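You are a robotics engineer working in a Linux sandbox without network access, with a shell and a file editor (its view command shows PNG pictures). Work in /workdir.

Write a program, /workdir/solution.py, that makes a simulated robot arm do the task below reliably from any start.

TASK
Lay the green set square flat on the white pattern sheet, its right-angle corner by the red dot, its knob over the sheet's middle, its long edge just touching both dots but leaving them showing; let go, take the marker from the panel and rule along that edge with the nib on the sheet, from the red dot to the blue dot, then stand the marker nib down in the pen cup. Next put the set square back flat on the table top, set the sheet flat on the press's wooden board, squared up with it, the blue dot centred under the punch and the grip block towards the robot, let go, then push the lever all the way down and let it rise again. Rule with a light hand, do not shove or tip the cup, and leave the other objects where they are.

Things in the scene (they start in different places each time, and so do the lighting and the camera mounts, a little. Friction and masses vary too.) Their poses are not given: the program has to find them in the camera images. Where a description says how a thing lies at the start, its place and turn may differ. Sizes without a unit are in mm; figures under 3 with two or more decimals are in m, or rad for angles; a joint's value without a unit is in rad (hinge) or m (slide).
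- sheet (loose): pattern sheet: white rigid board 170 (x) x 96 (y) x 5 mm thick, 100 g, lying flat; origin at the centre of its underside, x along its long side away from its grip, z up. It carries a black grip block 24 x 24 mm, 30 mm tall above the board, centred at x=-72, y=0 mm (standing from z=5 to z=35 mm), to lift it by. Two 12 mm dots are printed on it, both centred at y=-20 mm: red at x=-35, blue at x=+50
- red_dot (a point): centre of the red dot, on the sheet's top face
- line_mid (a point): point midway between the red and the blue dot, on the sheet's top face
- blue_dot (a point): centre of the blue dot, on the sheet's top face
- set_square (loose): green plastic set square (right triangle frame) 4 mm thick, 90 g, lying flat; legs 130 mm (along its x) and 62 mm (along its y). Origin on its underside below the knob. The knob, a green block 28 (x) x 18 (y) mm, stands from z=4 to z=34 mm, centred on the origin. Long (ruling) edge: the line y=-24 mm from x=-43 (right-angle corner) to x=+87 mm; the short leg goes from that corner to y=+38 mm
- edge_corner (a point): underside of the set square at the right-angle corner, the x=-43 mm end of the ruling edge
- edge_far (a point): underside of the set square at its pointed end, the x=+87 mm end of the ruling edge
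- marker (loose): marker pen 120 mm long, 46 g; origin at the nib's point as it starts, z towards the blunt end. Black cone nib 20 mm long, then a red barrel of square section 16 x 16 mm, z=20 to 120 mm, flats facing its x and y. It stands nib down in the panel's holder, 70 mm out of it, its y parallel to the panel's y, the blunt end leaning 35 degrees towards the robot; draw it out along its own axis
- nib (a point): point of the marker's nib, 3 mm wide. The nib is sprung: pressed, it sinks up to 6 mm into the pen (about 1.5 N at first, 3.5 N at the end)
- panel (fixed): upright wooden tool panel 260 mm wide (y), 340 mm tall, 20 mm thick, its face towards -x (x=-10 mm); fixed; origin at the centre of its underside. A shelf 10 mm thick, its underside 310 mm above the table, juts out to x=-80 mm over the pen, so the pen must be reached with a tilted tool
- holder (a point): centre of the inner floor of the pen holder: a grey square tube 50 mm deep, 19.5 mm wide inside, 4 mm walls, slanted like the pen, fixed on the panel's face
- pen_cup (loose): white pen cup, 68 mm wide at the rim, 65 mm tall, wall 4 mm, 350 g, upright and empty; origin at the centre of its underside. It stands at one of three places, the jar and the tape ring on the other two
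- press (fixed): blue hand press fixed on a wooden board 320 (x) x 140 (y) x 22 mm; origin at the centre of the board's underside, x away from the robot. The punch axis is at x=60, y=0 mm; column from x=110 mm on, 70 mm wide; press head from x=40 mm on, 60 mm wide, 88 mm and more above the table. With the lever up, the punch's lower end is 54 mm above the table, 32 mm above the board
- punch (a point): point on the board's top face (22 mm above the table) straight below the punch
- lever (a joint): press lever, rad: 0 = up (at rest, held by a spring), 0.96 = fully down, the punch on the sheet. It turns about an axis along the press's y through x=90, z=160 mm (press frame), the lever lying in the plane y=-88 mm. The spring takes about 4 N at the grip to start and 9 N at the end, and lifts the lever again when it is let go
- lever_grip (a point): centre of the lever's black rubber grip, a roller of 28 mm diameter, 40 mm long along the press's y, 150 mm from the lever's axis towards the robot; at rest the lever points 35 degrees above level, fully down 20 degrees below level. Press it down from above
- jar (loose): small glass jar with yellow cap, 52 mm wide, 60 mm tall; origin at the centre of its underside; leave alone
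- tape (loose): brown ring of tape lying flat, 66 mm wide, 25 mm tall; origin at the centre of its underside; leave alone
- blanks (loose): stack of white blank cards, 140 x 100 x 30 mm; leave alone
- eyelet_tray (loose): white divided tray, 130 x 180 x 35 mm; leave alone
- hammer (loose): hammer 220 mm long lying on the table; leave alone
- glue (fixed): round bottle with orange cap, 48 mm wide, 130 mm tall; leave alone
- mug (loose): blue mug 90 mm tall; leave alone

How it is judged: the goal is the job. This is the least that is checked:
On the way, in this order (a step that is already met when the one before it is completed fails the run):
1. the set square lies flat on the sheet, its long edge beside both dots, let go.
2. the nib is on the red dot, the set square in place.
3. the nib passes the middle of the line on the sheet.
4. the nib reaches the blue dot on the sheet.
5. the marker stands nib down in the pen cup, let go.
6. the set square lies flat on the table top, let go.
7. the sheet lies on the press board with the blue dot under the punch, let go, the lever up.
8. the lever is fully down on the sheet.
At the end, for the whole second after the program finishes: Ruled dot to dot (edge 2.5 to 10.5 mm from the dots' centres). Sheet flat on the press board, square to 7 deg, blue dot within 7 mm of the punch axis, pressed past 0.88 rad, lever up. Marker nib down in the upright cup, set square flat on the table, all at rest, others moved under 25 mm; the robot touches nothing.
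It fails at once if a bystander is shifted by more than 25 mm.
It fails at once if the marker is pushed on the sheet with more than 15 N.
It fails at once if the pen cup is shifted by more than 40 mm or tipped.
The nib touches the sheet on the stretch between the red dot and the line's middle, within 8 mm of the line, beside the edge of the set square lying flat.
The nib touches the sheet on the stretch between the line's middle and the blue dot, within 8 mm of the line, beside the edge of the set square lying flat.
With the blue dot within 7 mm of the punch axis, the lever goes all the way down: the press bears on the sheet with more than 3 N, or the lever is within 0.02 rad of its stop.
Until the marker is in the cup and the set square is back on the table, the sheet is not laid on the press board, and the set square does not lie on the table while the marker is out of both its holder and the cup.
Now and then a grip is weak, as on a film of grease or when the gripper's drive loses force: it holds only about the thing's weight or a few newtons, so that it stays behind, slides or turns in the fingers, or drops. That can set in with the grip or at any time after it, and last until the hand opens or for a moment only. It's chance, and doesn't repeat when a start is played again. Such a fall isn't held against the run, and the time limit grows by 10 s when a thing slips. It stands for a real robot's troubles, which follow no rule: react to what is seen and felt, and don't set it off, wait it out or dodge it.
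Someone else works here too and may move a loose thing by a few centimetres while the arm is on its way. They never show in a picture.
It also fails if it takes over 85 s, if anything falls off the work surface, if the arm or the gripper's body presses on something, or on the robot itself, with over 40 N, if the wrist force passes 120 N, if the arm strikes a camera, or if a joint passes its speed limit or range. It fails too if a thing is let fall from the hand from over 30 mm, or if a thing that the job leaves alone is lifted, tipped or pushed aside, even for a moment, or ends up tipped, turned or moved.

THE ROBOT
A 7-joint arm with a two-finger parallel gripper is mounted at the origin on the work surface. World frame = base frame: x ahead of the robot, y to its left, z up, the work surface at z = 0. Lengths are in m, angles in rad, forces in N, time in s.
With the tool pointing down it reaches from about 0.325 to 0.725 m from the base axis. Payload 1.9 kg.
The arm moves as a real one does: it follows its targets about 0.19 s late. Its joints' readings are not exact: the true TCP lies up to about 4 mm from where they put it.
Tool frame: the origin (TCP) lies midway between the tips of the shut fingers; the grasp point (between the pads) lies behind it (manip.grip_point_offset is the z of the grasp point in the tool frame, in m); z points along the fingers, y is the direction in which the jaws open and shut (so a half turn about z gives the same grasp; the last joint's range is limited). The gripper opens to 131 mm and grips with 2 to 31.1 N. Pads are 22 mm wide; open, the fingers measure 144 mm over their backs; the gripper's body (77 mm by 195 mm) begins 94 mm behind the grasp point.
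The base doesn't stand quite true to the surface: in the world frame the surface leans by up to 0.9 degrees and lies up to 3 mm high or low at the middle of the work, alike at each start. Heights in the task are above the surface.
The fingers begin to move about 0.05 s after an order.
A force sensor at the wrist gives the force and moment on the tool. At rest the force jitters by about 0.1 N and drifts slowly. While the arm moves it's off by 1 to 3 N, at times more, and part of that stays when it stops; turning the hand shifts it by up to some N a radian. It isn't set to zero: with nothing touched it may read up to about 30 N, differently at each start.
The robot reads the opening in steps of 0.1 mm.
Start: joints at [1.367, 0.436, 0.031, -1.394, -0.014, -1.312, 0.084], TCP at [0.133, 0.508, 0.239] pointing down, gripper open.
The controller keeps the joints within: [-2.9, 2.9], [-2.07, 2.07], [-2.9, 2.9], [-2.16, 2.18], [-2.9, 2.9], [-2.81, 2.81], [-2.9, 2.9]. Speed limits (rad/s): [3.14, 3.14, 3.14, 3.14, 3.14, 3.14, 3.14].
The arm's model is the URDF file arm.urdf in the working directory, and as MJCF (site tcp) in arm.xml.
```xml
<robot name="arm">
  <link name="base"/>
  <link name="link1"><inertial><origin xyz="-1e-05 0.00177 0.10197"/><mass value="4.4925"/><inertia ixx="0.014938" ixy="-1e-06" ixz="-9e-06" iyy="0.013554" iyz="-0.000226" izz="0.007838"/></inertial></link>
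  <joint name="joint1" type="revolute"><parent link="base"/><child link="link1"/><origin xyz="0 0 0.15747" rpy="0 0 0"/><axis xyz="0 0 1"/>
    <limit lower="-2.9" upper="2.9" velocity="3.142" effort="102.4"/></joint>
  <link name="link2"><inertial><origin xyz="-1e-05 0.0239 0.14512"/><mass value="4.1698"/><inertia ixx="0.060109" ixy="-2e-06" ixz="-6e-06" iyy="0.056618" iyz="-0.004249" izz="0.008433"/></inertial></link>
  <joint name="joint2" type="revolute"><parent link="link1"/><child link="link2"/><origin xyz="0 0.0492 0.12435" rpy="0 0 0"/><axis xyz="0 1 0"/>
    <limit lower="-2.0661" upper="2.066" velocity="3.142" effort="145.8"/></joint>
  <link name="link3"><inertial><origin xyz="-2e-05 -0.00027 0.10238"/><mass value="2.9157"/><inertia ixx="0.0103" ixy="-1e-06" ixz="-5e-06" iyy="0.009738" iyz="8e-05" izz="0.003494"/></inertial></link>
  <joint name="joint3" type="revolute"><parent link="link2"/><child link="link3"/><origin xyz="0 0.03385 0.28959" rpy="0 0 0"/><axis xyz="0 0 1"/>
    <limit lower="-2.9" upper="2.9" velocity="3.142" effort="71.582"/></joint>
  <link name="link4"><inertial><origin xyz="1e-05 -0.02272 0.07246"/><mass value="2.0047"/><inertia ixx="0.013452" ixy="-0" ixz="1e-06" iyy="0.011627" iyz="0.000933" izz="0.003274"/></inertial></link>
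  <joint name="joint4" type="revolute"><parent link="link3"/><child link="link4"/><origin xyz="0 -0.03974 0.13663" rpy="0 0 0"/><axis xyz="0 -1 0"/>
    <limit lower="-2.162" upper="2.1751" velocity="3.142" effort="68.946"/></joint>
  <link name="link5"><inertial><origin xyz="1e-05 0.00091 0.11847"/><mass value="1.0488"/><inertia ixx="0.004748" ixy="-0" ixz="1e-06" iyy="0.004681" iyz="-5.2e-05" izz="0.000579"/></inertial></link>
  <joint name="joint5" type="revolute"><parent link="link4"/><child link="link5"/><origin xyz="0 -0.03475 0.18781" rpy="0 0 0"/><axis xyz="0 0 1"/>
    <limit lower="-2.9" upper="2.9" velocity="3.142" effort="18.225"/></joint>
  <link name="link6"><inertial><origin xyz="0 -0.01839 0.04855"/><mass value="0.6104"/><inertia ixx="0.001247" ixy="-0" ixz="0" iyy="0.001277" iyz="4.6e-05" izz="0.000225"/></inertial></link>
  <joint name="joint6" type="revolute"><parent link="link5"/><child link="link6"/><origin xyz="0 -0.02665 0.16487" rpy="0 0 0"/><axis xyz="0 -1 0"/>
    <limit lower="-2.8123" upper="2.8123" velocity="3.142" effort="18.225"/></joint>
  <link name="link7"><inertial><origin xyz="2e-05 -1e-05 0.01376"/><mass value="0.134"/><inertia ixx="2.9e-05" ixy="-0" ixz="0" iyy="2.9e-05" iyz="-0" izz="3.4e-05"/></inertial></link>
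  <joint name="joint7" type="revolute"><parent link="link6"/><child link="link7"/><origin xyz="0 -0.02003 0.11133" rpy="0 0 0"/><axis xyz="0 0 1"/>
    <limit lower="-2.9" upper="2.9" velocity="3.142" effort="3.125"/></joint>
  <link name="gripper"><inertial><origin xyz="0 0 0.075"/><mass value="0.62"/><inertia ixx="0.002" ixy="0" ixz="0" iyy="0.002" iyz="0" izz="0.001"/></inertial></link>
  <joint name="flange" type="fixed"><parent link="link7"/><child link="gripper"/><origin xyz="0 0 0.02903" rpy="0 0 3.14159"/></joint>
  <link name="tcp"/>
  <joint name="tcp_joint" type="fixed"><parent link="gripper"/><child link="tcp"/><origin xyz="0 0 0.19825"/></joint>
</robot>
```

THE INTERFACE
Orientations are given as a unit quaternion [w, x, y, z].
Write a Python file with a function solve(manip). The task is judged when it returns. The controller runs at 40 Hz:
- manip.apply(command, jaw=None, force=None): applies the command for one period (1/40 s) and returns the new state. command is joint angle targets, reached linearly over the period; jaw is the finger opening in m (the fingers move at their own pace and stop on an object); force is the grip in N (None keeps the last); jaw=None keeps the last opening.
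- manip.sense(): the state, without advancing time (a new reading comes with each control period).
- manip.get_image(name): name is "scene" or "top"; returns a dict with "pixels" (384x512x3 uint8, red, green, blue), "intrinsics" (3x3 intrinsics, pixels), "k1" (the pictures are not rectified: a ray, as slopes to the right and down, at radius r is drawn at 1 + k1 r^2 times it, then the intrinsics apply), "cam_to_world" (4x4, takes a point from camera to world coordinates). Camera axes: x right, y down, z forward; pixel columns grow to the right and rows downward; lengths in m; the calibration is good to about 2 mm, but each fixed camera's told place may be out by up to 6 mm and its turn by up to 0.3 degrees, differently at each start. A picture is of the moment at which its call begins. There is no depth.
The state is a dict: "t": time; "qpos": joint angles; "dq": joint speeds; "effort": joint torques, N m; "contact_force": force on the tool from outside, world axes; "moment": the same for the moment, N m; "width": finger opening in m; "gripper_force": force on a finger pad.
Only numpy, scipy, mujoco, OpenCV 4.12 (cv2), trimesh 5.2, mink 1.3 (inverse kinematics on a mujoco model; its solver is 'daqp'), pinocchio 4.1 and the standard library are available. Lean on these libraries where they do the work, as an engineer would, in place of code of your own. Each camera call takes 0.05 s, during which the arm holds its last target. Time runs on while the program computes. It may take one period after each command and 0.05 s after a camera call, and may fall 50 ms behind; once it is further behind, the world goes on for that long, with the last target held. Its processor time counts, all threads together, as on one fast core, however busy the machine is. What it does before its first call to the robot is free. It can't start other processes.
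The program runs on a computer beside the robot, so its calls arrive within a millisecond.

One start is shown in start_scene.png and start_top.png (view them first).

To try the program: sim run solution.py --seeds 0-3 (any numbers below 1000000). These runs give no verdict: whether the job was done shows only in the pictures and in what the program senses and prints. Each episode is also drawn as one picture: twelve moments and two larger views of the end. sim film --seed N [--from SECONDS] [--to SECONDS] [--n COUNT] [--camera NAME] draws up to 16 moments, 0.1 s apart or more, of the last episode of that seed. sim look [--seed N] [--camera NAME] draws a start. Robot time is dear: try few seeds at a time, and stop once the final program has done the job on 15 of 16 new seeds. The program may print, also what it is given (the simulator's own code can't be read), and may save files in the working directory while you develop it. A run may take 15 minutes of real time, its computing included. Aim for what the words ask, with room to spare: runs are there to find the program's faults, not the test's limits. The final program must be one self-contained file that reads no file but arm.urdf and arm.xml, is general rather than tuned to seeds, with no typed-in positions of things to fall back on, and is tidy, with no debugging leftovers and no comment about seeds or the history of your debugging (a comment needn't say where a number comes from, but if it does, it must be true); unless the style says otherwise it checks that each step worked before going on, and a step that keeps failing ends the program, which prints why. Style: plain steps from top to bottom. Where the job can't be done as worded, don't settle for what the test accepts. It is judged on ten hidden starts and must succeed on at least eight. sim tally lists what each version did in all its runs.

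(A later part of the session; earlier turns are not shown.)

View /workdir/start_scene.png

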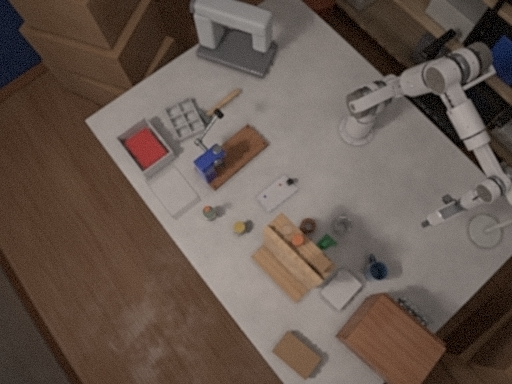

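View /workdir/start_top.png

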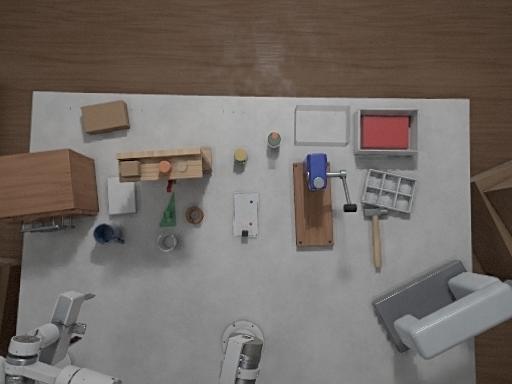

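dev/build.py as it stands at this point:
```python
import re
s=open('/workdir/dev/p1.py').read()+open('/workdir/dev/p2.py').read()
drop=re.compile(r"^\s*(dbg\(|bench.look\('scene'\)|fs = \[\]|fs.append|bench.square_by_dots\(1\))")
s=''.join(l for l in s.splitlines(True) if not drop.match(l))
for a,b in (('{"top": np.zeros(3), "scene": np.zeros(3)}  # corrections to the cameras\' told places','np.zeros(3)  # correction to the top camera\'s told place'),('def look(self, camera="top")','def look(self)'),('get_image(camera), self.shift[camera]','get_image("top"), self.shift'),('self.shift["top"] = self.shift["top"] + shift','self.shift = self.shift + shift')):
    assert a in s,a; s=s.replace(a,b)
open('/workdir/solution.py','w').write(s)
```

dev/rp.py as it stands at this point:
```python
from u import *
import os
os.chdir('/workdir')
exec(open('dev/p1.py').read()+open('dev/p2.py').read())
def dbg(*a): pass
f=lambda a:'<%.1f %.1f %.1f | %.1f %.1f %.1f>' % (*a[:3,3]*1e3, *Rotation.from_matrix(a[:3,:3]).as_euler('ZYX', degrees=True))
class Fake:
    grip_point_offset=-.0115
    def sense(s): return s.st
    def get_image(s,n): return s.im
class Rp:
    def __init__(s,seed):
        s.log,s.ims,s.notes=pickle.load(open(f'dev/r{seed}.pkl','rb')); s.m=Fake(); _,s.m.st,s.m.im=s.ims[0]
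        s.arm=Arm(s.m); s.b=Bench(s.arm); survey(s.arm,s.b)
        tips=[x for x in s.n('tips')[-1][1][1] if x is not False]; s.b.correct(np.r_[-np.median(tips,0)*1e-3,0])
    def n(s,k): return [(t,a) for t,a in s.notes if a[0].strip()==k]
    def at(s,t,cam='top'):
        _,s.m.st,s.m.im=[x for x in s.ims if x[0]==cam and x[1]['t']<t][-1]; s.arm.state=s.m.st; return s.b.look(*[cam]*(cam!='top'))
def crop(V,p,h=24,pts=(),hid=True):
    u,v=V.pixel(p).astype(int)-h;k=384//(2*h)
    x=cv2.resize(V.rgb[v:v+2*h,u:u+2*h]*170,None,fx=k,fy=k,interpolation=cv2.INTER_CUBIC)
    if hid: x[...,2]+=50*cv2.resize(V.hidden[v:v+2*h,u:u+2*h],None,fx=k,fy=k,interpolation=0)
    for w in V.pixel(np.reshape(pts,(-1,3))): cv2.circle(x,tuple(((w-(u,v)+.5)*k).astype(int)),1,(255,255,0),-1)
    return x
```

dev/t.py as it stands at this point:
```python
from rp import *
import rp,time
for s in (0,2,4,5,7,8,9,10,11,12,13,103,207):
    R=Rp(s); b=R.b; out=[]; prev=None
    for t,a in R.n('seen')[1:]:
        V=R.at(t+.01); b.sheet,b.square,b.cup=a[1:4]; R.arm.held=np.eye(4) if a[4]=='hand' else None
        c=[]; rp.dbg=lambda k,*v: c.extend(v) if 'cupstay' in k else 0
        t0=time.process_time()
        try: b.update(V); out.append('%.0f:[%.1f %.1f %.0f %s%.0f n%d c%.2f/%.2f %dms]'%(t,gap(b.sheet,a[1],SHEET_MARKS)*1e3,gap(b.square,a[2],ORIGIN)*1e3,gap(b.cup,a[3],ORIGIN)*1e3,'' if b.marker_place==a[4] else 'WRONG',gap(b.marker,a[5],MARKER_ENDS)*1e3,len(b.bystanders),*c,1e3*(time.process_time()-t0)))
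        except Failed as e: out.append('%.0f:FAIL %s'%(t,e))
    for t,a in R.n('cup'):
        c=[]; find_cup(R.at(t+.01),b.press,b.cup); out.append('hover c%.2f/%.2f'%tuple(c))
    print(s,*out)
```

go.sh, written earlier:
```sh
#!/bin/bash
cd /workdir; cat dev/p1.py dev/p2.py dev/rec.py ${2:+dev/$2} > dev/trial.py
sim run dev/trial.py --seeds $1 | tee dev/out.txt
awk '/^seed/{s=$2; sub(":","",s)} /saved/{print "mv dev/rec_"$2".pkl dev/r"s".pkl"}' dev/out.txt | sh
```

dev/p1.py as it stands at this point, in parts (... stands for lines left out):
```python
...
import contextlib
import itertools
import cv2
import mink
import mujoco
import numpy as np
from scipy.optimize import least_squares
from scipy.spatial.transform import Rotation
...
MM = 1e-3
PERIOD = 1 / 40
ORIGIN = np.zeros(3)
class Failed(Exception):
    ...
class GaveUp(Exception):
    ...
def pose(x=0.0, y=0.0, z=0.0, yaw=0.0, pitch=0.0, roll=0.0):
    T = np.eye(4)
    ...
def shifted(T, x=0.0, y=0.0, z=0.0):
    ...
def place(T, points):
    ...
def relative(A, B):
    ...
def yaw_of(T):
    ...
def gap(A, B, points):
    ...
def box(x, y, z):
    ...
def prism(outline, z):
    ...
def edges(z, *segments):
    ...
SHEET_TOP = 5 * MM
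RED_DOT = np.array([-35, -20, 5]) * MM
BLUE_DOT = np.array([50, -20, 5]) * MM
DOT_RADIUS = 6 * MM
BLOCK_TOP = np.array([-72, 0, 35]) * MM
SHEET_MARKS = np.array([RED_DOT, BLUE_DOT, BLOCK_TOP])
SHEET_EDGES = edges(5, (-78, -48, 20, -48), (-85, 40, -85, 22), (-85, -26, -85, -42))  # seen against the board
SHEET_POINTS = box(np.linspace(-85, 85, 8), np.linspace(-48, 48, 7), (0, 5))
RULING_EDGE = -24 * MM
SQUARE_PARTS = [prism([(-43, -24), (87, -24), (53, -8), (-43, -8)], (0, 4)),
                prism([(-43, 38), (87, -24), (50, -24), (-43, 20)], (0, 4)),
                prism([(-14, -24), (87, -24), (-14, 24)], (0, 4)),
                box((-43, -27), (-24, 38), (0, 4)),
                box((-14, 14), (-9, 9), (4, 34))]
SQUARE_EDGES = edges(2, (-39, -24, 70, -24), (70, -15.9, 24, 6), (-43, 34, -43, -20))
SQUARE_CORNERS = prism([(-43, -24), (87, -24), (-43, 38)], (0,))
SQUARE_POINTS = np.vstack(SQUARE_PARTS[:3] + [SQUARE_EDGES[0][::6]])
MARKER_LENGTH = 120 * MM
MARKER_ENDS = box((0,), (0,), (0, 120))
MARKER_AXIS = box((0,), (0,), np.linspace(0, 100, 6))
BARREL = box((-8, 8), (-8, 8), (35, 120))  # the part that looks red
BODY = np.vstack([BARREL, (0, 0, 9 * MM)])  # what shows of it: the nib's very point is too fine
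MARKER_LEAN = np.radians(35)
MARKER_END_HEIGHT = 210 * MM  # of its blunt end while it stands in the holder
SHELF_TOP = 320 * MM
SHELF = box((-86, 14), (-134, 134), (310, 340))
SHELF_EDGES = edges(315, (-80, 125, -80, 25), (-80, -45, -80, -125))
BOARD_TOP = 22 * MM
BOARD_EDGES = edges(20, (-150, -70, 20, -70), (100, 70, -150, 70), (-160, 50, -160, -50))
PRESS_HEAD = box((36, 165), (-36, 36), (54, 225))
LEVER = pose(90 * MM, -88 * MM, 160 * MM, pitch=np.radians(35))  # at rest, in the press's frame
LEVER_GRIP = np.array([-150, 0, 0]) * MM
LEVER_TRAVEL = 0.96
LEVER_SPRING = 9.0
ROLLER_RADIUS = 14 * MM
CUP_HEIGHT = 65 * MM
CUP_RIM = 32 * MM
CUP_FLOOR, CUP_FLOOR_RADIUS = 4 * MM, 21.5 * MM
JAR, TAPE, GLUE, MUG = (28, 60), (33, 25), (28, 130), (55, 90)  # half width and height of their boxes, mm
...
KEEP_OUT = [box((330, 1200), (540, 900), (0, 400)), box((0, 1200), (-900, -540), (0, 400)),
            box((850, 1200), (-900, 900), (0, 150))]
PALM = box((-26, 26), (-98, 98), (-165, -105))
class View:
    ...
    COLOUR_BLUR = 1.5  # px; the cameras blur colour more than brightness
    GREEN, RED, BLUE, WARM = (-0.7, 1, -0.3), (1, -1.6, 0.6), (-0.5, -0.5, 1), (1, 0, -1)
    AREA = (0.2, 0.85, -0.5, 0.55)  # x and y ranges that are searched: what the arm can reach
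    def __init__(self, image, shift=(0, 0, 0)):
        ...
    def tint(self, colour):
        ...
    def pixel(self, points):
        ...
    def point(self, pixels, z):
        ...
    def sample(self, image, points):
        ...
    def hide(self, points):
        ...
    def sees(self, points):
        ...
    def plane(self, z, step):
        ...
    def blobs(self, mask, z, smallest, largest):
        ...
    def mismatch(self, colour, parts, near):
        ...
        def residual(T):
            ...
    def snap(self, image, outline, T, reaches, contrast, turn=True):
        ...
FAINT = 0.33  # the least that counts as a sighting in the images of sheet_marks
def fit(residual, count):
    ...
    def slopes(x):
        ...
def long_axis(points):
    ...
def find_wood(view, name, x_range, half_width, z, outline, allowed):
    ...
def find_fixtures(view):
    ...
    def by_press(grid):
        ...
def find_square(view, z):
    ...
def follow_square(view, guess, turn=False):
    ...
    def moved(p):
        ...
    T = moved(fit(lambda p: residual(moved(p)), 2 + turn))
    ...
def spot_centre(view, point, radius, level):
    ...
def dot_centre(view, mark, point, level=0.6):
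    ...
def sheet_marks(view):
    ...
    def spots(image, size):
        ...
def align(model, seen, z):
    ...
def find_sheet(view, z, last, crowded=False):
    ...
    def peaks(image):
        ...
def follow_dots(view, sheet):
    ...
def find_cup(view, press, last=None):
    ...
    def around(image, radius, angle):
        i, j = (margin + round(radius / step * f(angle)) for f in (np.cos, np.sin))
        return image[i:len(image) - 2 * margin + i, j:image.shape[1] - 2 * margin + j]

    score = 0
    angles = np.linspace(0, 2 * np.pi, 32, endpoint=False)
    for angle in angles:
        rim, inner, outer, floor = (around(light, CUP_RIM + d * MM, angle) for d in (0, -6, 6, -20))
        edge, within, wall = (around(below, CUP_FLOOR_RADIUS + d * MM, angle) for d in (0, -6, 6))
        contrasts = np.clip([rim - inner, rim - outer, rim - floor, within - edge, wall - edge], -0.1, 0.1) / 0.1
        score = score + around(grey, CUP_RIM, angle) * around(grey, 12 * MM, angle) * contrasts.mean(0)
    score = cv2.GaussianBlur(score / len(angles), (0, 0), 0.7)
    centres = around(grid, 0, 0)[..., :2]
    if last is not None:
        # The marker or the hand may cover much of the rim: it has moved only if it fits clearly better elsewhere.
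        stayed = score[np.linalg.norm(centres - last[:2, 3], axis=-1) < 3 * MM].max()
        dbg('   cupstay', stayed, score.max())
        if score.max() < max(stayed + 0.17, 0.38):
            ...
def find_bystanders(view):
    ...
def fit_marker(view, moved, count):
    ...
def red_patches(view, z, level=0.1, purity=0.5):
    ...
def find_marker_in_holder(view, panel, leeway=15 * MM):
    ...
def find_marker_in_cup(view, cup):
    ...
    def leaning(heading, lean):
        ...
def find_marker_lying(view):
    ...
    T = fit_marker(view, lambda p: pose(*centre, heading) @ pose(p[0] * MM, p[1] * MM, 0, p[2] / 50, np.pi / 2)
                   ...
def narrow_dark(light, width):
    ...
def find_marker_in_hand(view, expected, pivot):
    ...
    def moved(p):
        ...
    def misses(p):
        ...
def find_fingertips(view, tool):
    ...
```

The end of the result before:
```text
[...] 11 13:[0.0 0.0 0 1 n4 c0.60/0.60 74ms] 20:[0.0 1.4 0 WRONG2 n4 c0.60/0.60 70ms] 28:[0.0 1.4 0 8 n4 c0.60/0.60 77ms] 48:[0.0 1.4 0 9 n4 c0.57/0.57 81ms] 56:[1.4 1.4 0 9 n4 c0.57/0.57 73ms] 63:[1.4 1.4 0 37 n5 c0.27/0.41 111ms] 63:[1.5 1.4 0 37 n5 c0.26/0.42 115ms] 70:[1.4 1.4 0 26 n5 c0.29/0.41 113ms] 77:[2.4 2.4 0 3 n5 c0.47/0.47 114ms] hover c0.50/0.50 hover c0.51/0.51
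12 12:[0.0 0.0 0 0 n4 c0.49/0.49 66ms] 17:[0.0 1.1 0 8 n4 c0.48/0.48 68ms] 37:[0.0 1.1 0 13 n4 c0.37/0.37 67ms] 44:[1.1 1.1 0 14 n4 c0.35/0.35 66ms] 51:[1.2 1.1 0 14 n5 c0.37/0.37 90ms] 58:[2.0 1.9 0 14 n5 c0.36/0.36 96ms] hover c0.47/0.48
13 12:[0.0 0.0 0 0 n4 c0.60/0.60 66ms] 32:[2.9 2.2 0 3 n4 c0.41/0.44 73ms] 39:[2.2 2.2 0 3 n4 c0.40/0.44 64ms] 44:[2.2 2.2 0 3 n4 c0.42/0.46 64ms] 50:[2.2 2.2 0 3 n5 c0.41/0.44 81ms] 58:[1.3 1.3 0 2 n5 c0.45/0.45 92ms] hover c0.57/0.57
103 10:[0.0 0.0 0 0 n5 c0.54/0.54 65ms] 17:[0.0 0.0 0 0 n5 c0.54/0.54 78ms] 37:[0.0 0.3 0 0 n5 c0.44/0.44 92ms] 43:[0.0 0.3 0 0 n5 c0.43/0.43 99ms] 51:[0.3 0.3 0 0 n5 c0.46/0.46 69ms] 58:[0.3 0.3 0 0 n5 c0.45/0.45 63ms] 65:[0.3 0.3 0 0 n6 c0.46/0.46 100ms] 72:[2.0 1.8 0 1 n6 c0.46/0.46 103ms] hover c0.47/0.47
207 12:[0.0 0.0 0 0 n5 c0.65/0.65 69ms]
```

```bash
cd /workdir/dev; sed -i 's/max(stayed + 0.17, 0.38)/max(stayed + 0.17, 0.35)/' p1.py; python3 build.py; ./go.sh 1081,1016 | cut -c1-200 | grep -v "=="
```

```text
seed 1081: ran (60.97 s, 0.19 s of it while the program computed)
  peaks (forces smoothed over 0.04 s; joint_speed as a share of its limit): {'wrist_N': 23.03, 'joint_speed': 0.69}
  printed:
    0.05    wood press board 0.92860574 0.983
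    0.05    wood panel 0.8936607 0.968
    0.21    seen <501.9 35.4 0.0 | -0.1 0.0 0.0> <468.1 275.9 0.0 | -5.6 0.0 0.0> <688.0 26.0 0.0 | 0.0 0.0 0.0> holder <643.2 258.5 111.7 | -12.0 -35.0 -0.0> 5
      0.0 s  found everything
    3.21 tips [array([-2. ,  7.1]), array([-2.5,  7.3]), array([-2.5,  7. ]), array([-3. ,  6.8]), array([-2.5,  7.2])] <590.0 -120.0 200.0 | 0.0 -43.0 180.0>
      3.2 s  camera matched to the arm, it was 7.5 mm out
    5.01    again <7.2 -1.5 0.0 | -0.0 0.0 0.0> <473.9 268.5 10.9 | -5.2 -14.3 180.0>
    9.28    misplaced [-0.   -1.74 -0.  ]
    10.63    down <504.4 40.5 5.5 | -0.1 0.0 0.0>
    12.06    cupstay 0.63149506 0.63149506
    12.06    seen <504.4 28.3 0.0 | -0.1 0.0 0.0> <504.6 40.3 5.0 | -0.3 0.0 0.0> <690.5 18.9 0.0 | 0.0 0.0 0.0> holder <645.7 251.4 111.7 | -12.0 -35.0 -0.0> 5
    12.06    dots [-35.08  49.92] [8.08 7.71]
     12.0 s  set square laid, its edge 8.1 and 7.7 mm from the dots
    12.06    grasp <601.1 261.0 180.8 | -12.0 -46.5 180.0> <-106.6 0.0 210.0 | -0.0 -35.0 0.0>
    16.06    give [0.   0.06 0.  ]
     16.1 s  marker in hand
    18.66    inhand <5.5 -0.0 -2.2 | -0.0 -2.1 0.0> [5.52 5.46 5.49 6.01 5.94]
    18.66    dots [-35.08  49.92] [8.08 7.71]
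    19.93    again True <465.1 10.4 89.9 | -0.3 -11.5 180.0>
    21.53    nib <468.6 10.4 5.5 | -0.3 -2.2 0.0>
    25.98    inhand <-0.5 0.0 -0.0 | 0.0 0.3 -0.0> [ 0.55 -0.5  -4.91  0.02 -1.81]
     25.9 s  line ruled with 1.7 to 2.7 N on the nib
    26.86    cupstay 0.62865984 0.62865984
    26.86    cup <0.0 0.0 0.0 | 0.0 0.0 0.0> <675.5 19.1 86.4 | 92.4 -9.3 165.5>
    30.66    cupfloor <697.2 19.0 5.9 | 90.0 0.0 -14.4>
    32.81    cupstay 0.59538025 0.59538025
    32.81    seen <504.4 28.5 0.0 | -0.1 0.0 0.0> <504.5 40.4 5.0 | -0.3 0.0 0.0> <690.5 19.1 0.0 | 0.0 0.0 0.0> cup <711.9 17.9 4.0 | 176.8 34.4 0.0> 5
     32.8 s  marker in the cup, the edge now 8.0 and 7.7 mm from the dots
    33.88    again <0.6 -0.0 0.0 | -0.0 0.0 0.0> <507.4 40.4 15.9 | -0.3 -14.3 180.0>
    35.06    PADFORCE 14.8
    35.11    PADFORCE 10.3
     35.4 s  return_square_to_table failed: the grip is too weak to carry the set square
    39.06    cupstay 0.5949066 0.5949066
    39.06    seen <505.3 26.8 0.0 | -1.3 0.0 0.0> <500.8 35.9 5.0 | 0.4 0.0 0.0> <690.5 19.1 0.0 | 0.0 0.0 0.0> cup <711.9 17.9 4.0 | 176.8 34.4 0.0> 5
    40.11    again <1.2 -0.1 0.0 | -0.0 0.0 0.0> <503.7 35.9 15.9 | 0.4 -14.3 180.0>
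    44.28    down <470.6 269.0 -0.5 | -5.6 0.0 0.0>
    45.76    cupstay 0.5978051 0.5978051
    45.76    seen <504.4 28.7 0.0 | 0.0 0.0 0.0> <474.3 265.9 0.0 | -5.0 0.0 0.0> <690.5 19.1 0.0 | 0.0 0.0 0.0> cup <711.9 17.9 4.0 | 176.7 34.4 0.0> 5
     45.7 s  set square back on the table
    46.73    again <0.4 -0.2 0.0 | 0.0 0.0 0.0> <434.7 28.6 10.7 | 0.0 -11.5 180.0>
    48.53    lifted <0.6 -0.0 -0.0 | -0.0 0.0 0.0>
    51.46    down <556.2 -251.6 22.9 | -3.8 0.0 0.0>
    52.83    cupstay 0.60622257 0.60622257
    52.83    seen <556.6 -250.4 22.0 | -2.6 0.0 0.0> <473.7 266.2 0.0 | -4.7 0.0 0.0> <690.5 19.1 0.0 | 0.0 0.0 0.0> cup <711.9 17.8 4.0 | 176.6 34.4 0.0> 5
     52.8 s  sheet in the press, the blue dot 2.4 mm from the punch, 1.2 degrees off square
    56.98    bottom 0.998 22.353 0.002 [-9.46  5.81 20.13]
    59.58    cupstay 0.59136355 0.59136355
    59.58    seen <556.5 -251.6 22.0 | -2.6 0.0 0.0> <473.5 264.9 0.0 | -5.5 0.0 0.0> <690.4 17.9 0.0 | 0.0 0.0 0.0> cup <711.8 16.7 4.0 | 176.8 34.4 0.0> 5
     59.5 s  lever pushed to its stop with 22 N and up again
    Done.
    saved 43846355
seed 1016: ran (76.27 s, 0.84 s of it while the program computed)
  peaks (forces smoothed over 0.04 s; joint_speed as a share of its limit): {'wrist_N': 22.69, 'joint_speed': 0.77}; upsets: ['set_square was moved 24 mm at 4.6 s']
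  printed:
    0.05    wood press board 0.92214173 1.000
    0.05    wood panel 0.90985495 0.984
    0.22    seen <570.9 2.9 0.0 | 1.1 0.0 0.0> <488.3 293.9 0.0 | -7.3 0.0 0.0> <316.0 298.0 0.0 | 0.0 0.0 0.0> holder <640.1 237.9 111.7 | -1.4 -35.0 0.0> 3
      0.0 s  found everything
    3.32 tips [array([-11. ,   4.5]), array([-10. ,   5.2]), array([-9.5,  4.2]), array([-10. ,   5.6]), array([-10.5,   4.1])] <590.0 -140.0 200.0 | 0.0 -43.0 180.0>
      3.3 s  camera matched to the arm, it was 11.0 mm out
    5.24    again <-22.8 -0.4 0.0 | 0.0 0.0 0.0> <501.5 288.8 10.9 | -6.8 -14.3 180.0>
      5.2 s  lay_square_on_sheet failed: it has been moved
    6.47    cupstay 0.5737159 0.5737159
    6.47    seen <581.1 -1.8 0.0 | 1.1 0.0 0.0> <473.9 292.7 0.0 | -7.6 0.0 0.0> <326.0 293.5 0.0 | 0.0 0.0 0.0> holder <650.1 233.4 111.7 | -1.4 -35.0 0.0> 3
    7.62    again <4.5 -0.5 0.0 | 0.0 0.0 0.0> <476.7 292.3 10.9 | -7.6 -14.3 180.0>
    12.39    misplaced [ 0.01 -0.33 -0.  ]
    12.39    down <580.7 8.6 5.6 | 1.2 0.0 0.0>
    13.92    cupstay 0.5722927 0.5722927
    13.92    seen <581.0 -1.8 0.0 | 1.2 0.0 0.0> <581.2 8.8 5.0 | 1.0 0.0 0.0> <326.0 293.5 0.0 | 0.0 0.0 0.0> holder <650.1 233.4 111.7 | -1.4 -35.0 0.0> 3
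    13.92    dots [-35.36  49.64] [6.74 6.41]
     13.9 s  set square laid, its edge 6.7 and 6.4 mm from the dots
    13.92    grasp <604.5 234.3 180.8 | -1.4 -46.5 180.0> <-104.6 0.1 210.0 | 0.0 -35.0 -0.0>
    17.89    give [0. 0. 0.]
     17.9 s  marker in hand
    20.47    inhand <4.6 -0.0 -2.4 | 0.0 -1.5 0.0> [4.62 4.56 5.18 6.9  4.44]
    20.47    dots [-35.36  49.64] [6.74 6.41]
    21.69    again True <543.0 -21.6 90.1 | 1.0 -11.5 180.0>
    23.37    nib <545.6 -21.7 4.7 | 1.0 -1.6 -0.0>
    27.79    inhand <-0.5 -0.0 -1.8 | -0.0 1.1 0.0> [-0.5  -4.39 -0.31 -5.21  1.01]
     27.7 s  line ruled with 1.7 to 2.8 N on the nib
    29.92    cupstay 0.5531965 0.5531965
    29.92    cup <0.0 0.0 0.0 | 0.0 0.0 0.0> <317.1 306.1 88.2 | 32.8 -10.7 165.4>
    33.44    cupfloor <329.2 288.1 2.8 | 30.0 -0.0 -14.3>
    34.89    cupstay 0.41258618 0.41258618
    34.89    seen <581.0 -2.0 -0.0 | 1.2 0.0 0.0> <581.3 8.6 5.0 | 0.7 0.0 0.0> <326.0 293.3 -0.0 | 0.0 0.0 0.0> cup <340.9 277.8 4.0 | 133.9 34.4 0.0> 3
     34.8 s  marker in the cup, the edge now 6.9 and 6.2 mm from the dots
    36.07    again <3.7 -0.8 0.0 | 0.0 0.0 0.0> <584.2 8.7 15.9 | 0.7 -14.3 180.0>
    40.79    down <498.3 289.2 -0.5 | -7.3 0.0 0.0>
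    42.32    cupstay 0.40186006 0.40186006
    42.32    seen <581.1 -1.9 0.0 | 1.2 0.0 0.0> <499.0 285.8 0.0 | -6.5 0.0 0.0> <326.0 293.3 -0.0 | 0.0 0.0 0.0> cup <340.9 277.9 4.0 | 134.0 34.4 0.0> 3
     42.3 s  set square back on the table
    43.42    again <-0.3 -0.8 0.0 | 0.0 0.0 0.0> <511.4 -3.4 10.7 | 1.2 -11.5 180.0>
    45.22    lifted <-1.1 -0.5 0.0 | -0.0 0.0 0.0>
     47.2 s  lay_sheet_in_press failed: the hand met something on its way
    52.44    cupstay 0.41115826 0.41115826
    52.44    seen <582.8 8.8 0.0 | 10.5 0.0 0.0> <499.1 285.8 0.0 | -6.6 0.0 0.0> <326.0 293.3 -0.0 | 0.0 0.0 0.0> cup <340.9 277.8 4.0 | 133.9 34.4 0.0> 3
    53.52    again <-0.7 0.1 -0.0 | -0.0 0.0 0.0> <514.3 -3.9 10.7 | 10.5 -11.5 180.0>
    55.32    lifted <-0.4 0.7 0.0 | 0.0 0.0 -0.0>
    59.05    down <543.4 -283.0 22.6 | -2.2 0.0 0.0>
    60.42    cupstay 0.40392563 0.40392563
    60.42    seen <549.3 -271.1 22.0 | 6.6 0.0 0.0> <499.1 285.7 0.0 | -6.8 0.0 0.0> <326.0 293.3 -0.0 | 0.0 0.0 0.0> cup <340.8 277.8 4.0 | 133.8 34.4 0.0> 4
     60.4 s  lay_sheet_in_press failed: the blue dot is not centred under the punch
    61.58    cupstay 0.39838865 0.39838865
    61.58    seen <549.3 -271.1 22.0 | 6.6 0.0 0.0> <499.1 285.7 0.0 | -6.6 0.0 0.0> <326.0 293.3 -0.0 | 0.0 0.0 0.0> cup <340.9 277.8 4.0 | 133.9 34.4 0.0> 4
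    62.95    again <0.0 0.0 0.0 | -0.0 0.0 0.0> <480.0 -279.2 32.7 | 6.6 -11.5 180.0>
    64.58    lifted <0.0 0.0 0.0 | -0.0 0.0 0.0>
    66.55    down <543.4 -283.0 22.0 | -2.2 0.0 0.0>
    67.92    cupstay 0.39991045 0.39991045
    67.92    seen <544.4 -281.7 22.0 | -2.0 0.0 0.0> <499.2 285.8 0.0 | -6.8 0.0 0.0> <326.0 293.3 -0.0 | 0.0 0.0 0.0> cup <340.9 277.9 4.0 | 134.1 34.4 0.0> 4
     67.9 s  sheet in the press, the blue dot 1.9 mm from the punch, 0.2 degrees off square
    72.20    bottom 0.998 21.838 0.002 [-9.01  5.39 19.83]
    74.88    cupstay 0.39646626 0.39646626
    74.88    seen <544.4 -282.9 22.0 | -1.9 0.0 0.0> <499.0 284.5 0.0 | -6.7 0.0 0.0> <326.0 292.0 -0.0 | 0.0 0.0 0.0> cup <340.8 276.5 4.0 | 133.9 34.4 0.0> 4
     74.8 s  lever pushed to its stop with 22 N and up again
    Done.
    saved 41013794
seed 1016 drawn, picture: /workdir/pics/film_68_1016.png
seed 1081 drawn, picture: /workdir/pics/film_68_1081.png
2 run
```

```bash
cd /workdir/dev; sim tally | tail -4; cat > t.py <<'E'
from rp import *
R=Rp(1016); print([(f(T),c.max(0)[2]) for T,c in R.b.bystanders], f(R.b.press))
for a,b in ((45.3,48),(50.6,51.6),(55.4,59.8)):
  for q,k,s in R.log[::4]:
    if a<s['t']<b: print('%.2f'%s['t'],f(R.arm.forward(q)),f(R.arm.forward(s['qpos'])),s['contact_force'].round(1),s['moment'].round(2),'w%.1f'%(s['width']*1e3))
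  print()
E
python3 t.py; cd ..; p=$(sim film --seed 1016 --from 46.4 --to 47.6 --n 4 --camera top | awk '{print $2}'); cp $p dev/o.png
```

View /workdir/dev/o.png

```text
version 20, dev/trial.py: 1 runs, on seeds 207; peak wrist force 12 N, highest fall 0 mm, largest shift of a thing to be left alone 0 mm
version 21, solution.py: 4 runs, on seeds 208-211; peak wrist force 23 N, highest fall 0 mm, largest shift of a thing to be left alone 0 mm
version 22, dev/trial.py: 2 runs, on seeds 1016,1081; peak wrist force 23 N, highest fall 0 mm, largest shift of a thing to be left alone 0 mm
The program as it stands hasn't run.
[('<541.0 -111.7 0.0 | 0.0 0.0 0.0>', np.float64(0.025)), ('<507.0 134.4 0.0 | 0.0 0.0 0.0>', np.float64(0.06)), ('<767.7 -100.5 0.0 | 0.0 0.0 0.0>', np.float64(0.13))] <532.6 -302.4 0.0 | -2.2 0.0 0.0>
45.44 <511.3 -3.1 46.3 | 1.2 -11.5 -180.0> <511.0 -3.6 45.2 | 1.2 -11.4 180.0> [4.2 6.2 4.7] [0.1  0.06 0.08] w23.8
45.54 <511.1 -0.4 51.9 | 1.2 -11.5 -180.0> <510.9 -3.5 45.6 | 1.2 -11.4 180.0> [4.1 6.3 4.6] [0.09 0.07 0.07] w23.8
45.64 <510.6 5.6 64.5 | 1.2 -11.5 -180.0> <510.4 -2.7 48.1 | 1.1 -11.3 180.0> [4.3 6.2 4. ] [0.08 0.08 0.08] w23.8
45.74 <510.0 14.1 81.9 | 1.2 -11.5 -180.0> <510.2 1.3 56.0 | 1.1 -11.3 -180.0> [3.3 6.6 3. ] [0.06 0.08 0.07] w23.8
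45.84 <509.3 22.1 99.6 | 1.2 -11.5 -180.0> <510.3 7.9 69.7 | 1.2 -11.4 -180.0> [4.2 6.6 4.1] [0.09 0.06 0.07] w23.8
45.94 <509.0 24.0 112.1 | 1.1 -11.5 -180.0> <510.3 16.0 86.1 | 1.2 -11.5 -180.0> [4.2 6.3 6.1] [0.11 0.08 0.09] w23.8
46.04 <509.4 15.7 115.7 | 1.0 -11.5 -180.0> <510.5 21.8 101.4 | 1.3 -11.7 -179.9> [4.2 7.2 5.5] [0.15 0.05 0.09] w23.8
46.14 <510.5 -3.2 111.3 | 0.7 -11.5 -180.0> <510.7 20.6 111.1 | 1.3 -11.7 -179.9> [3.9 8.1 5.6] [0.2  0.06 0.11] w23.8
46.24 <512.0 -29.8 103.7 | 0.4 -11.5 180.0> <510.8 8.9 112.4 | 1.1 -11.6 180.0> [3.8 6.8 5. ] [0.17 0.05 0.1 ] w23.8
46.34 <513.8 -61.8 94.4 | -0.0 -11.5 180.0> <511.7 -10.9 109.2 | 0.8 -11.6 180.0> [5.6 7.  5.3] [0.16 0.03 0.11] w23.8
46.44 <515.8 -96.9 84.4 | -0.5 -11.5 180.0> <513.0 -37.5 101.9 | 0.4 -11.5 179.9> [3.5 6.  4.9] [0.15 0.07 0.09] w23.8
46.54 <517.8 -132.0 74.3 | -1.0 -11.5 180.0> <514.9 -69.2 93.0 | -0.1 -11.4 179.9> [4.  5.6 4.8] [0.12 0.05 0.09] w23.8
46.64 <519.6 -164.3 64.9 | -1.4 -11.5 180.0> <516.8 -103.2 83.2 | -0.6 -11.4 179.9> [3.2 5.6 4.6] [0.1  0.06 0.07] w23.8
46.74 <521.2 -191.4 57.1 | -1.7 -11.5 180.0> <518.3 -137.0 73.4 | -1.1 -11.3 179.9> [4.5 3.7 4.9] [0.08 0.06 0.07] w23.8
46.84 <522.1 -211.7 51.4 | -2.0 -11.5 180.0> <519.4 -167.8 64.4 | -1.5 -11.3 179.9> [3.  4.  5.6] [0.06 0.06 0.08] w23.8
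46.94 <519.3 -227.5 47.8 | -2.2 -11.5 180.0> <520.3 -193.4 56.8 | -1.9 -11.3 179.9> [4.6 6.  4.3] [0.05 0.06 0.07] w23.8
47.04 <510.7 -241.8 46.3 | -2.2 -11.5 180.0> <519.6 -213.1 51.2 | -2.1 -11.3 179.9> [5.7 7.1 3.2] [0.08 0.03 0.08] w23.8
47.14 <498.2 -255.4 45.9 | -2.2 -11.5 180.0> <516.0 -224.9 47.3 | -0.5 -11.3 180.0> [ 5.4 12.9  6.1] [ 1.59 -0.44  1.37] w23.8
47.57 <514.5 -227.4 46.4 | -0.2 -11.4 -179.8> <492.5 -254.1 43.3 | -0.4 -11.1 -179.8> [ 4.4 12.7  4.3] [ 1.67 -0.14  1.42] w26.7
47.67 <511.4 -221.6 46.9 | -0.2 -11.4 -179.8> <496.1 -246.8 43.3 | -1.3 -10.8 -179.7> [3.1 7.2 4.9] [0.37 0.49 0.27] w26.2
47.77 <503.6 -207.0 48.2 | -0.2 -11.4 -179.8> <508.8 -233.3 46.3 | -0.7 -11.5 -179.9> [5.6 7.7 6.1] [ 0.11 -0.05  0.09] w26.0
47.87 <493.4 -187.7 50.1 | -0.2 -11.4 -179.8> <505.3 -220.3 46.0 | -0.5 -11.2 -179.8> [4.5 6.8 4.6] [0.04 0.07 0.07] w26.0
47.97 <485.9 -168.3 53.7 | -0.2 -11.4 -179.8> <499.3 -203.6 48.2 | -0.4 -11.3 -179.8> [3.9 6.5 5.6] [0.07 0.03 0.07] w26.0

50.67 <511.4 -3.4 10.4 | 1.2 -11.5 -180.0> <511.4 -3.4 12.3 | 1.2 -11.5 180.0> [4.5 6.1 4.7] [0.07 0.06 0.08] w26.0
50.77 <511.4 -3.4 9.4 | 1.2 -11.5 -180.0> <511.5 -3.4 11.3 | 1.2 -11.5 180.0> [4.  5.9 6.7] [0.14 0.04 0.07] w26.0
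50.87 <511.4 -3.4 8.4 | 1.2 -11.5 -180.0> <512.1 -3.5 11.0 | 1.2 -11.6 180.0> [3.  6.1 9.9] [0.3  0.05 0.13] w26.0
50.97 <511.4 -3.4 10.5 | 1.2 -11.5 -180.0> <512.2 -3.5 11.0 | 1.2 -11.6 180.0> [ 0.8  6.5 15.3] [0.39 0.23 0.14] w26.0
51.07 <511.4 -3.4 10.5 | 1.2 -11.5 -180.0> <512.2 -3.5 11.0 | 1.2 -11.6 180.0> [ 1.1  6.4 14.7] [0.38 0.21 0.15] w26.0
51.17 <511.4 -3.4 10.5 | 1.2 -11.5 -180.0> <512.2 -3.3 10.3 | 1.2 -11.6 -180.0> [4.7 6.3 5.4] [ 0.11 -0.07  0.07] w30.6
51.27 <511.4 -3.4 13.6 | 1.2 -11.5 -180.0> <511.9 -3.6 10.5 | 1.2 -11.5 180.0> [4.  6.4 6.1] [ 0.08 -0.06  0.09] w38.9
51.37 <511.4 -3.4 33.0 | 1.2 -11.5 -180.0> <509.7 -3.4 10.4 | 1.2 -11.2 180.0> [4.3 6.8 5.3] [ 0.11 -0.03  0.08] w39.9
51.47 <511.4 -3.4 52.4 | 1.2 -11.5 -180.0> <509.2 -3.6 20.2 | 1.2 -11.1 180.0> [3.3 6.1 4.1] [ 0.09 -0.03  0.08] w40.0
51.57 <511.3 -3.4 55.6 | 1.2 -11.5 -180.0> <511.6 -3.5 37.9 | 1.2 -11.5 -180.0> [4.2 6.6 6. ] [ 0.1  -0.06  0.08] w40.0

55.58 <514.2 -3.2 47.1 | 10.5 -11.5 180.0> <514.0 -4.0 45.3 | 10.5 -11.4 -180.0> [3.9 6.1 4.6] [0.07 0.08 0.07] w23.8
55.67 <513.9 0.3 54.4 | 10.5 -11.5 180.0> <513.8 -4.0 45.8 | 10.4 -11.4 -180.0> [4.4 6.2 4.4] [0.06 0.07 0.06] w23.8
55.77 <513.4 7.1 68.5 | 10.5 -11.5 180.0> <513.2 -2.3 49.5 | 10.4 -11.3 -180.0> [4.3 6.6 4.4] [0.05 0.08 0.06] w23.8
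55.88 <512.7 15.8 86.5 | 10.5 -11.5 180.0> <513.1 2.4 58.9 | 10.4 -11.3 -180.0> [5.  6.1 4.8] [0.07 0.07 0.05] w23.8
55.98 <512.1 22.8 103.4 | 10.4 -11.5 180.0> <513.2 9.6 73.6 | 10.4 -11.4 -180.0> [5.  5.7 4.7] [0.06 0.07 0.06] w23.8
56.08 <511.9 22.4 113.9 | 10.1 -11.5 180.0> <513.2 17.5 90.2 | 10.5 -11.6 -180.0> [4.4 8.1 3.7] [0.1  0.08 0.07] w23.8
56.17 <512.3 11.4 115.2 | 9.5 -11.5 180.0> <513.4 22.0 104.6 | 10.4 -11.7 -180.0> [4.  7.7 5. ] [0.14 0.04 0.08] w23.8
56.27 <513.3 -9.6 109.6 | 8.4 -11.5 180.0> <513.5 18.5 112.2 | 10.1 -11.7 180.0> [3.5 6.9 4.7] [0.15 0.05 0.09] w23.8
56.38 <514.6 -37.7 101.5 | 7.1 -11.5 180.0> <513.3 4.6 111.8 | 9.3 -11.6 180.0> [3.  6.7 6.3] [0.16 0.05 0.09] w23.8
56.48 <516.1 -70.7 92.0 | 5.5 -11.5 180.0> <514.1 -17.8 107.4 | 8.1 -11.5 179.9> [3.8 7.1 4.8] [0.14 0.06 0.08] w23.8
56.58 <517.7 -106.0 81.8 | 3.8 -11.5 180.0> <515.4 -45.5 99.7 | 6.7 -11.5 180.0> [4.1 6.8 4.3] [0.12 0.07 0.08] w23.8
56.67 <519.3 -140.6 71.8 | 2.1 -11.5 180.0> <517.0 -78.0 90.5 | 5.1 -11.4 179.9> [4.  7.9 3.1] [0.1  0.05 0.08] w23.8
56.77 <520.7 -171.8 62.8 | 0.6 -11.5 180.0> <518.4 -112.1 80.6 | 3.4 -11.4 179.9> [3.  9.2 5. ] [0.08 0.06 0.07] w23.8
56.88 <521.8 -197.2 55.5 | -0.7 -11.5 180.0> <519.5 -145.3 70.9 | 1.8 -11.3 179.9> [4.  6.3 6. ] [0.07 0.07 0.06] w23.8
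56.98 <522.1 -215.9 50.3 | -1.5 -11.5 180.0> <520.2 -174.9 62.1 | 0.3 -11.3 179.9> [4.5 3.8 5.3] [0.05 0.06 0.06] w23.8
57.08 <517.7 -231.2 47.3 | -2.0 -11.5 180.0> <520.4 -198.7 55.0 | -0.8 -11.3 179.9> [4.  7.  5.2] [0.05 0.05 0.06] w23.8
57.17 <507.8 -245.3 46.1 | -2.2 -11.5 180.0> <518.7 -217.2 49.9 | -1.5 -11.3 180.0> [5.8 7.  5. ] [0.07 0.04 0.09] w23.8
57.27 <494.9 -258.7 45.9 | -2.2 -11.5 180.0> <514.9 -226.4 46.6 | -0.1 -11.3 -179.9> [ 5.4 14.6  6.5] [ 1.73 -0.43  1.41] w24.0
57.38 <483.1 -270.7 45.8 | -2.2 -11.5 180.0> <507.5 -238.1 45.1 | 0.0 -11.4 -179.8> [ 7.  14.4  4.3] [ 1.81 -0.46  1.52] w25.0
57.48 <475.8 -278.2 45.7 | -2.2 -11.5 180.0> <492.9 -253.0 43.3 | -0.3 -11.0 -179.8> [ 4.6 13.2  5. ] [ 1.6  -0.06  1.38] w26.4
57.58 <473.7 -280.3 45.7 | -2.2 -11.5 180.0> <482.8 -263.8 43.1 | -0.5 -11.0 -179.8> [ 4.6 13.6  4.5] [ 1.61 -0.04  1.36] w27.2
57.67 <473.7 -280.3 45.7 | -2.2 -11.5 180.0> <476.6 -273.0 43.3 | -2.1 -11.1 -179.7> [2.9 5.6 4. ] [-0.1   0.19  0.06] w25.9
57.77 <473.7 -280.3 45.7 | -2.2 -11.5 180.0> <473.4 -281.8 45.4 | -2.5 -11.3 179.9> [2.8 5.9 4.2] [0.02 0.2  0.08] w25.5
57.88 <473.7 -280.3 45.7 | -2.2 -11.5 180.0> <474.1 -279.8 45.2 | -2.2 -11.4 -180.0> [4.3 6.7 4.6] [0.14 0.06 0.09] w25.5
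57.98 <473.7 -280.3 43.9 | -2.2 -11.5 180.0> <473.6 -280.6 45.6 | -2.3 -11.4 180.0> [4.2 6.5 5. ] [0.08 0.08 0.08] w25.5
58.08 <473.7 -280.3 41.5 | -2.2 -11.5 180.0> <474.0 -280.3 45.3 | -2.2 -11.5 180.0> [4.2 6.7 4.9] [0.09 0.05 0.08] w25.5
58.17 <473.7 -280.3 39.1 | -2.2 -11.5 180.0> <474.3 -280.5 44.1 | -2.2 -11.5 179.9> [3.6 6.3 5.3] [0.07 0.05 0.09] w25.5
58.27 <473.7 -280.3 37.1 | -2.2 -11.5 180.0> <473.9 -280.2 41.4 | -2.2 -11.5 -180.0> [3.4 6.5 4.6] [0.1  0.08 0.08] w25.5
58.38 <473.7 -280.3 36.1 | -2.2 -11.5 180.0> <473.8 -280.2 39.0 | -2.2 -11.5 -180.0> [4.4 6.3 4.9] [0.1  0.06 0.09] w25.5
58.48 <473.7 -280.3 35.1 | -2.2 -11.5 180.0> <473.7 -280.2 37.3 | -2.2 -11.5 -180.0> [3.8 6.4 4.8] [0.09 0.08 0.09] w25.5
58.58 <473.7 -280.3 34.1 | -2.2 -11.5 180.0> <473.8 -280.3 36.1 | -2.2 -11.5 -180.0> [4.1 6.3 5.1] [0.09 0.07 0.08] w25.5
58.67 <473.7 -280.3 33.1 | -2.2 -11.5 180.0> <473.8 -280.3 35.0 | -2.2 -11.5 180.0> [4.1 6.6 4.8] [0.1  0.07 0.08] w25.5
58.77 <473.7 -280.3 32.1 | -2.2 -11.5 180.0> <473.8 -280.3 34.0 | -2.2 -11.5 180.0> [4.3 6.5 6. ] [0.1  0.06 0.09] w25.5
58.88 <473.7 -280.3 31.1 | -2.2 -11.5 180.0> <474.0 -280.5 33.8 | -2.2 -11.5 180.0> [ 2.8  7.7 10.3] [0.23 0.17 0.1 ] w25.5
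58.98 <473.7 -280.3 33.3 | -2.2 -11.5 180.0> <474.2 -280.7 33.8 | -2.2 -11.5 179.9> [ 2.3  8.1 12.8] [0.33 0.21 0.15] w25.5
59.08 <473.7 -280.3 33.3 | -2.2 -11.5 180.0> <474.2 -280.7 33.8 | -2.2 -11.5 179.9> [ 2.3  8.1 12.8] [0.32 0.21 0.12] w25.5
59.17 <473.7 -280.3 33.3 | -2.2 -11.5 180.0> <474.1 -280.4 32.6 | -2.2 -11.5 180.0> [4.6 6.6 4.3] [ 0.09 -0.05  0.08] w34.2
59.27 <473.7 -280.3 34.4 | -2.2 -11.5 180.0> <474.4 -280.7 33.3 | -2.2 -11.6 179.9> [4.7 5.8 6.1] [ 0.07 -0.08  0.07] w44.5
59.38 <473.7 -280.3 49.9 | -2.2 -11.5 180.0> <473.1 -279.8 32.7 | -2.2 -11.3 -179.9> [4.2 5.7 5.3] [ 0.09 -0.06  0.09] w45.8
59.48 <473.7 -280.3 71.8 | -2.2 -11.5 180.0> <471.9 -279.1 39.2 | -2.2 -11.2 -179.8> [3.7 6.5 4.2] [ 0.1  -0.03  0.11] w46.0
59.58 <473.7 -280.3 78.3 | -2.2 -11.5 180.0> <473.8 -280.3 56.5 | -2.2 -11.4 -180.0> [4.2 6.5 5. ] [ 0.1  -0.07  0.08] w46.0
59.67 <470.6 -278.8 80.6 | -2.2 -11.2 180.0> <474.7 -281.4 70.6 | -2.2 -11.7 179.9> [4.6 6.2 6.7] [ 0.08 -0.07  0.08] w46.0
59.77 <453.8 -270.5 93.1 | -2.0 -10.1 180.0> <472.2 -279.8 76.1 | -2.2 -11.4 180.0> [4.5 6.  5.4] [ 0.09 -0.06  0.09] w46.0
```

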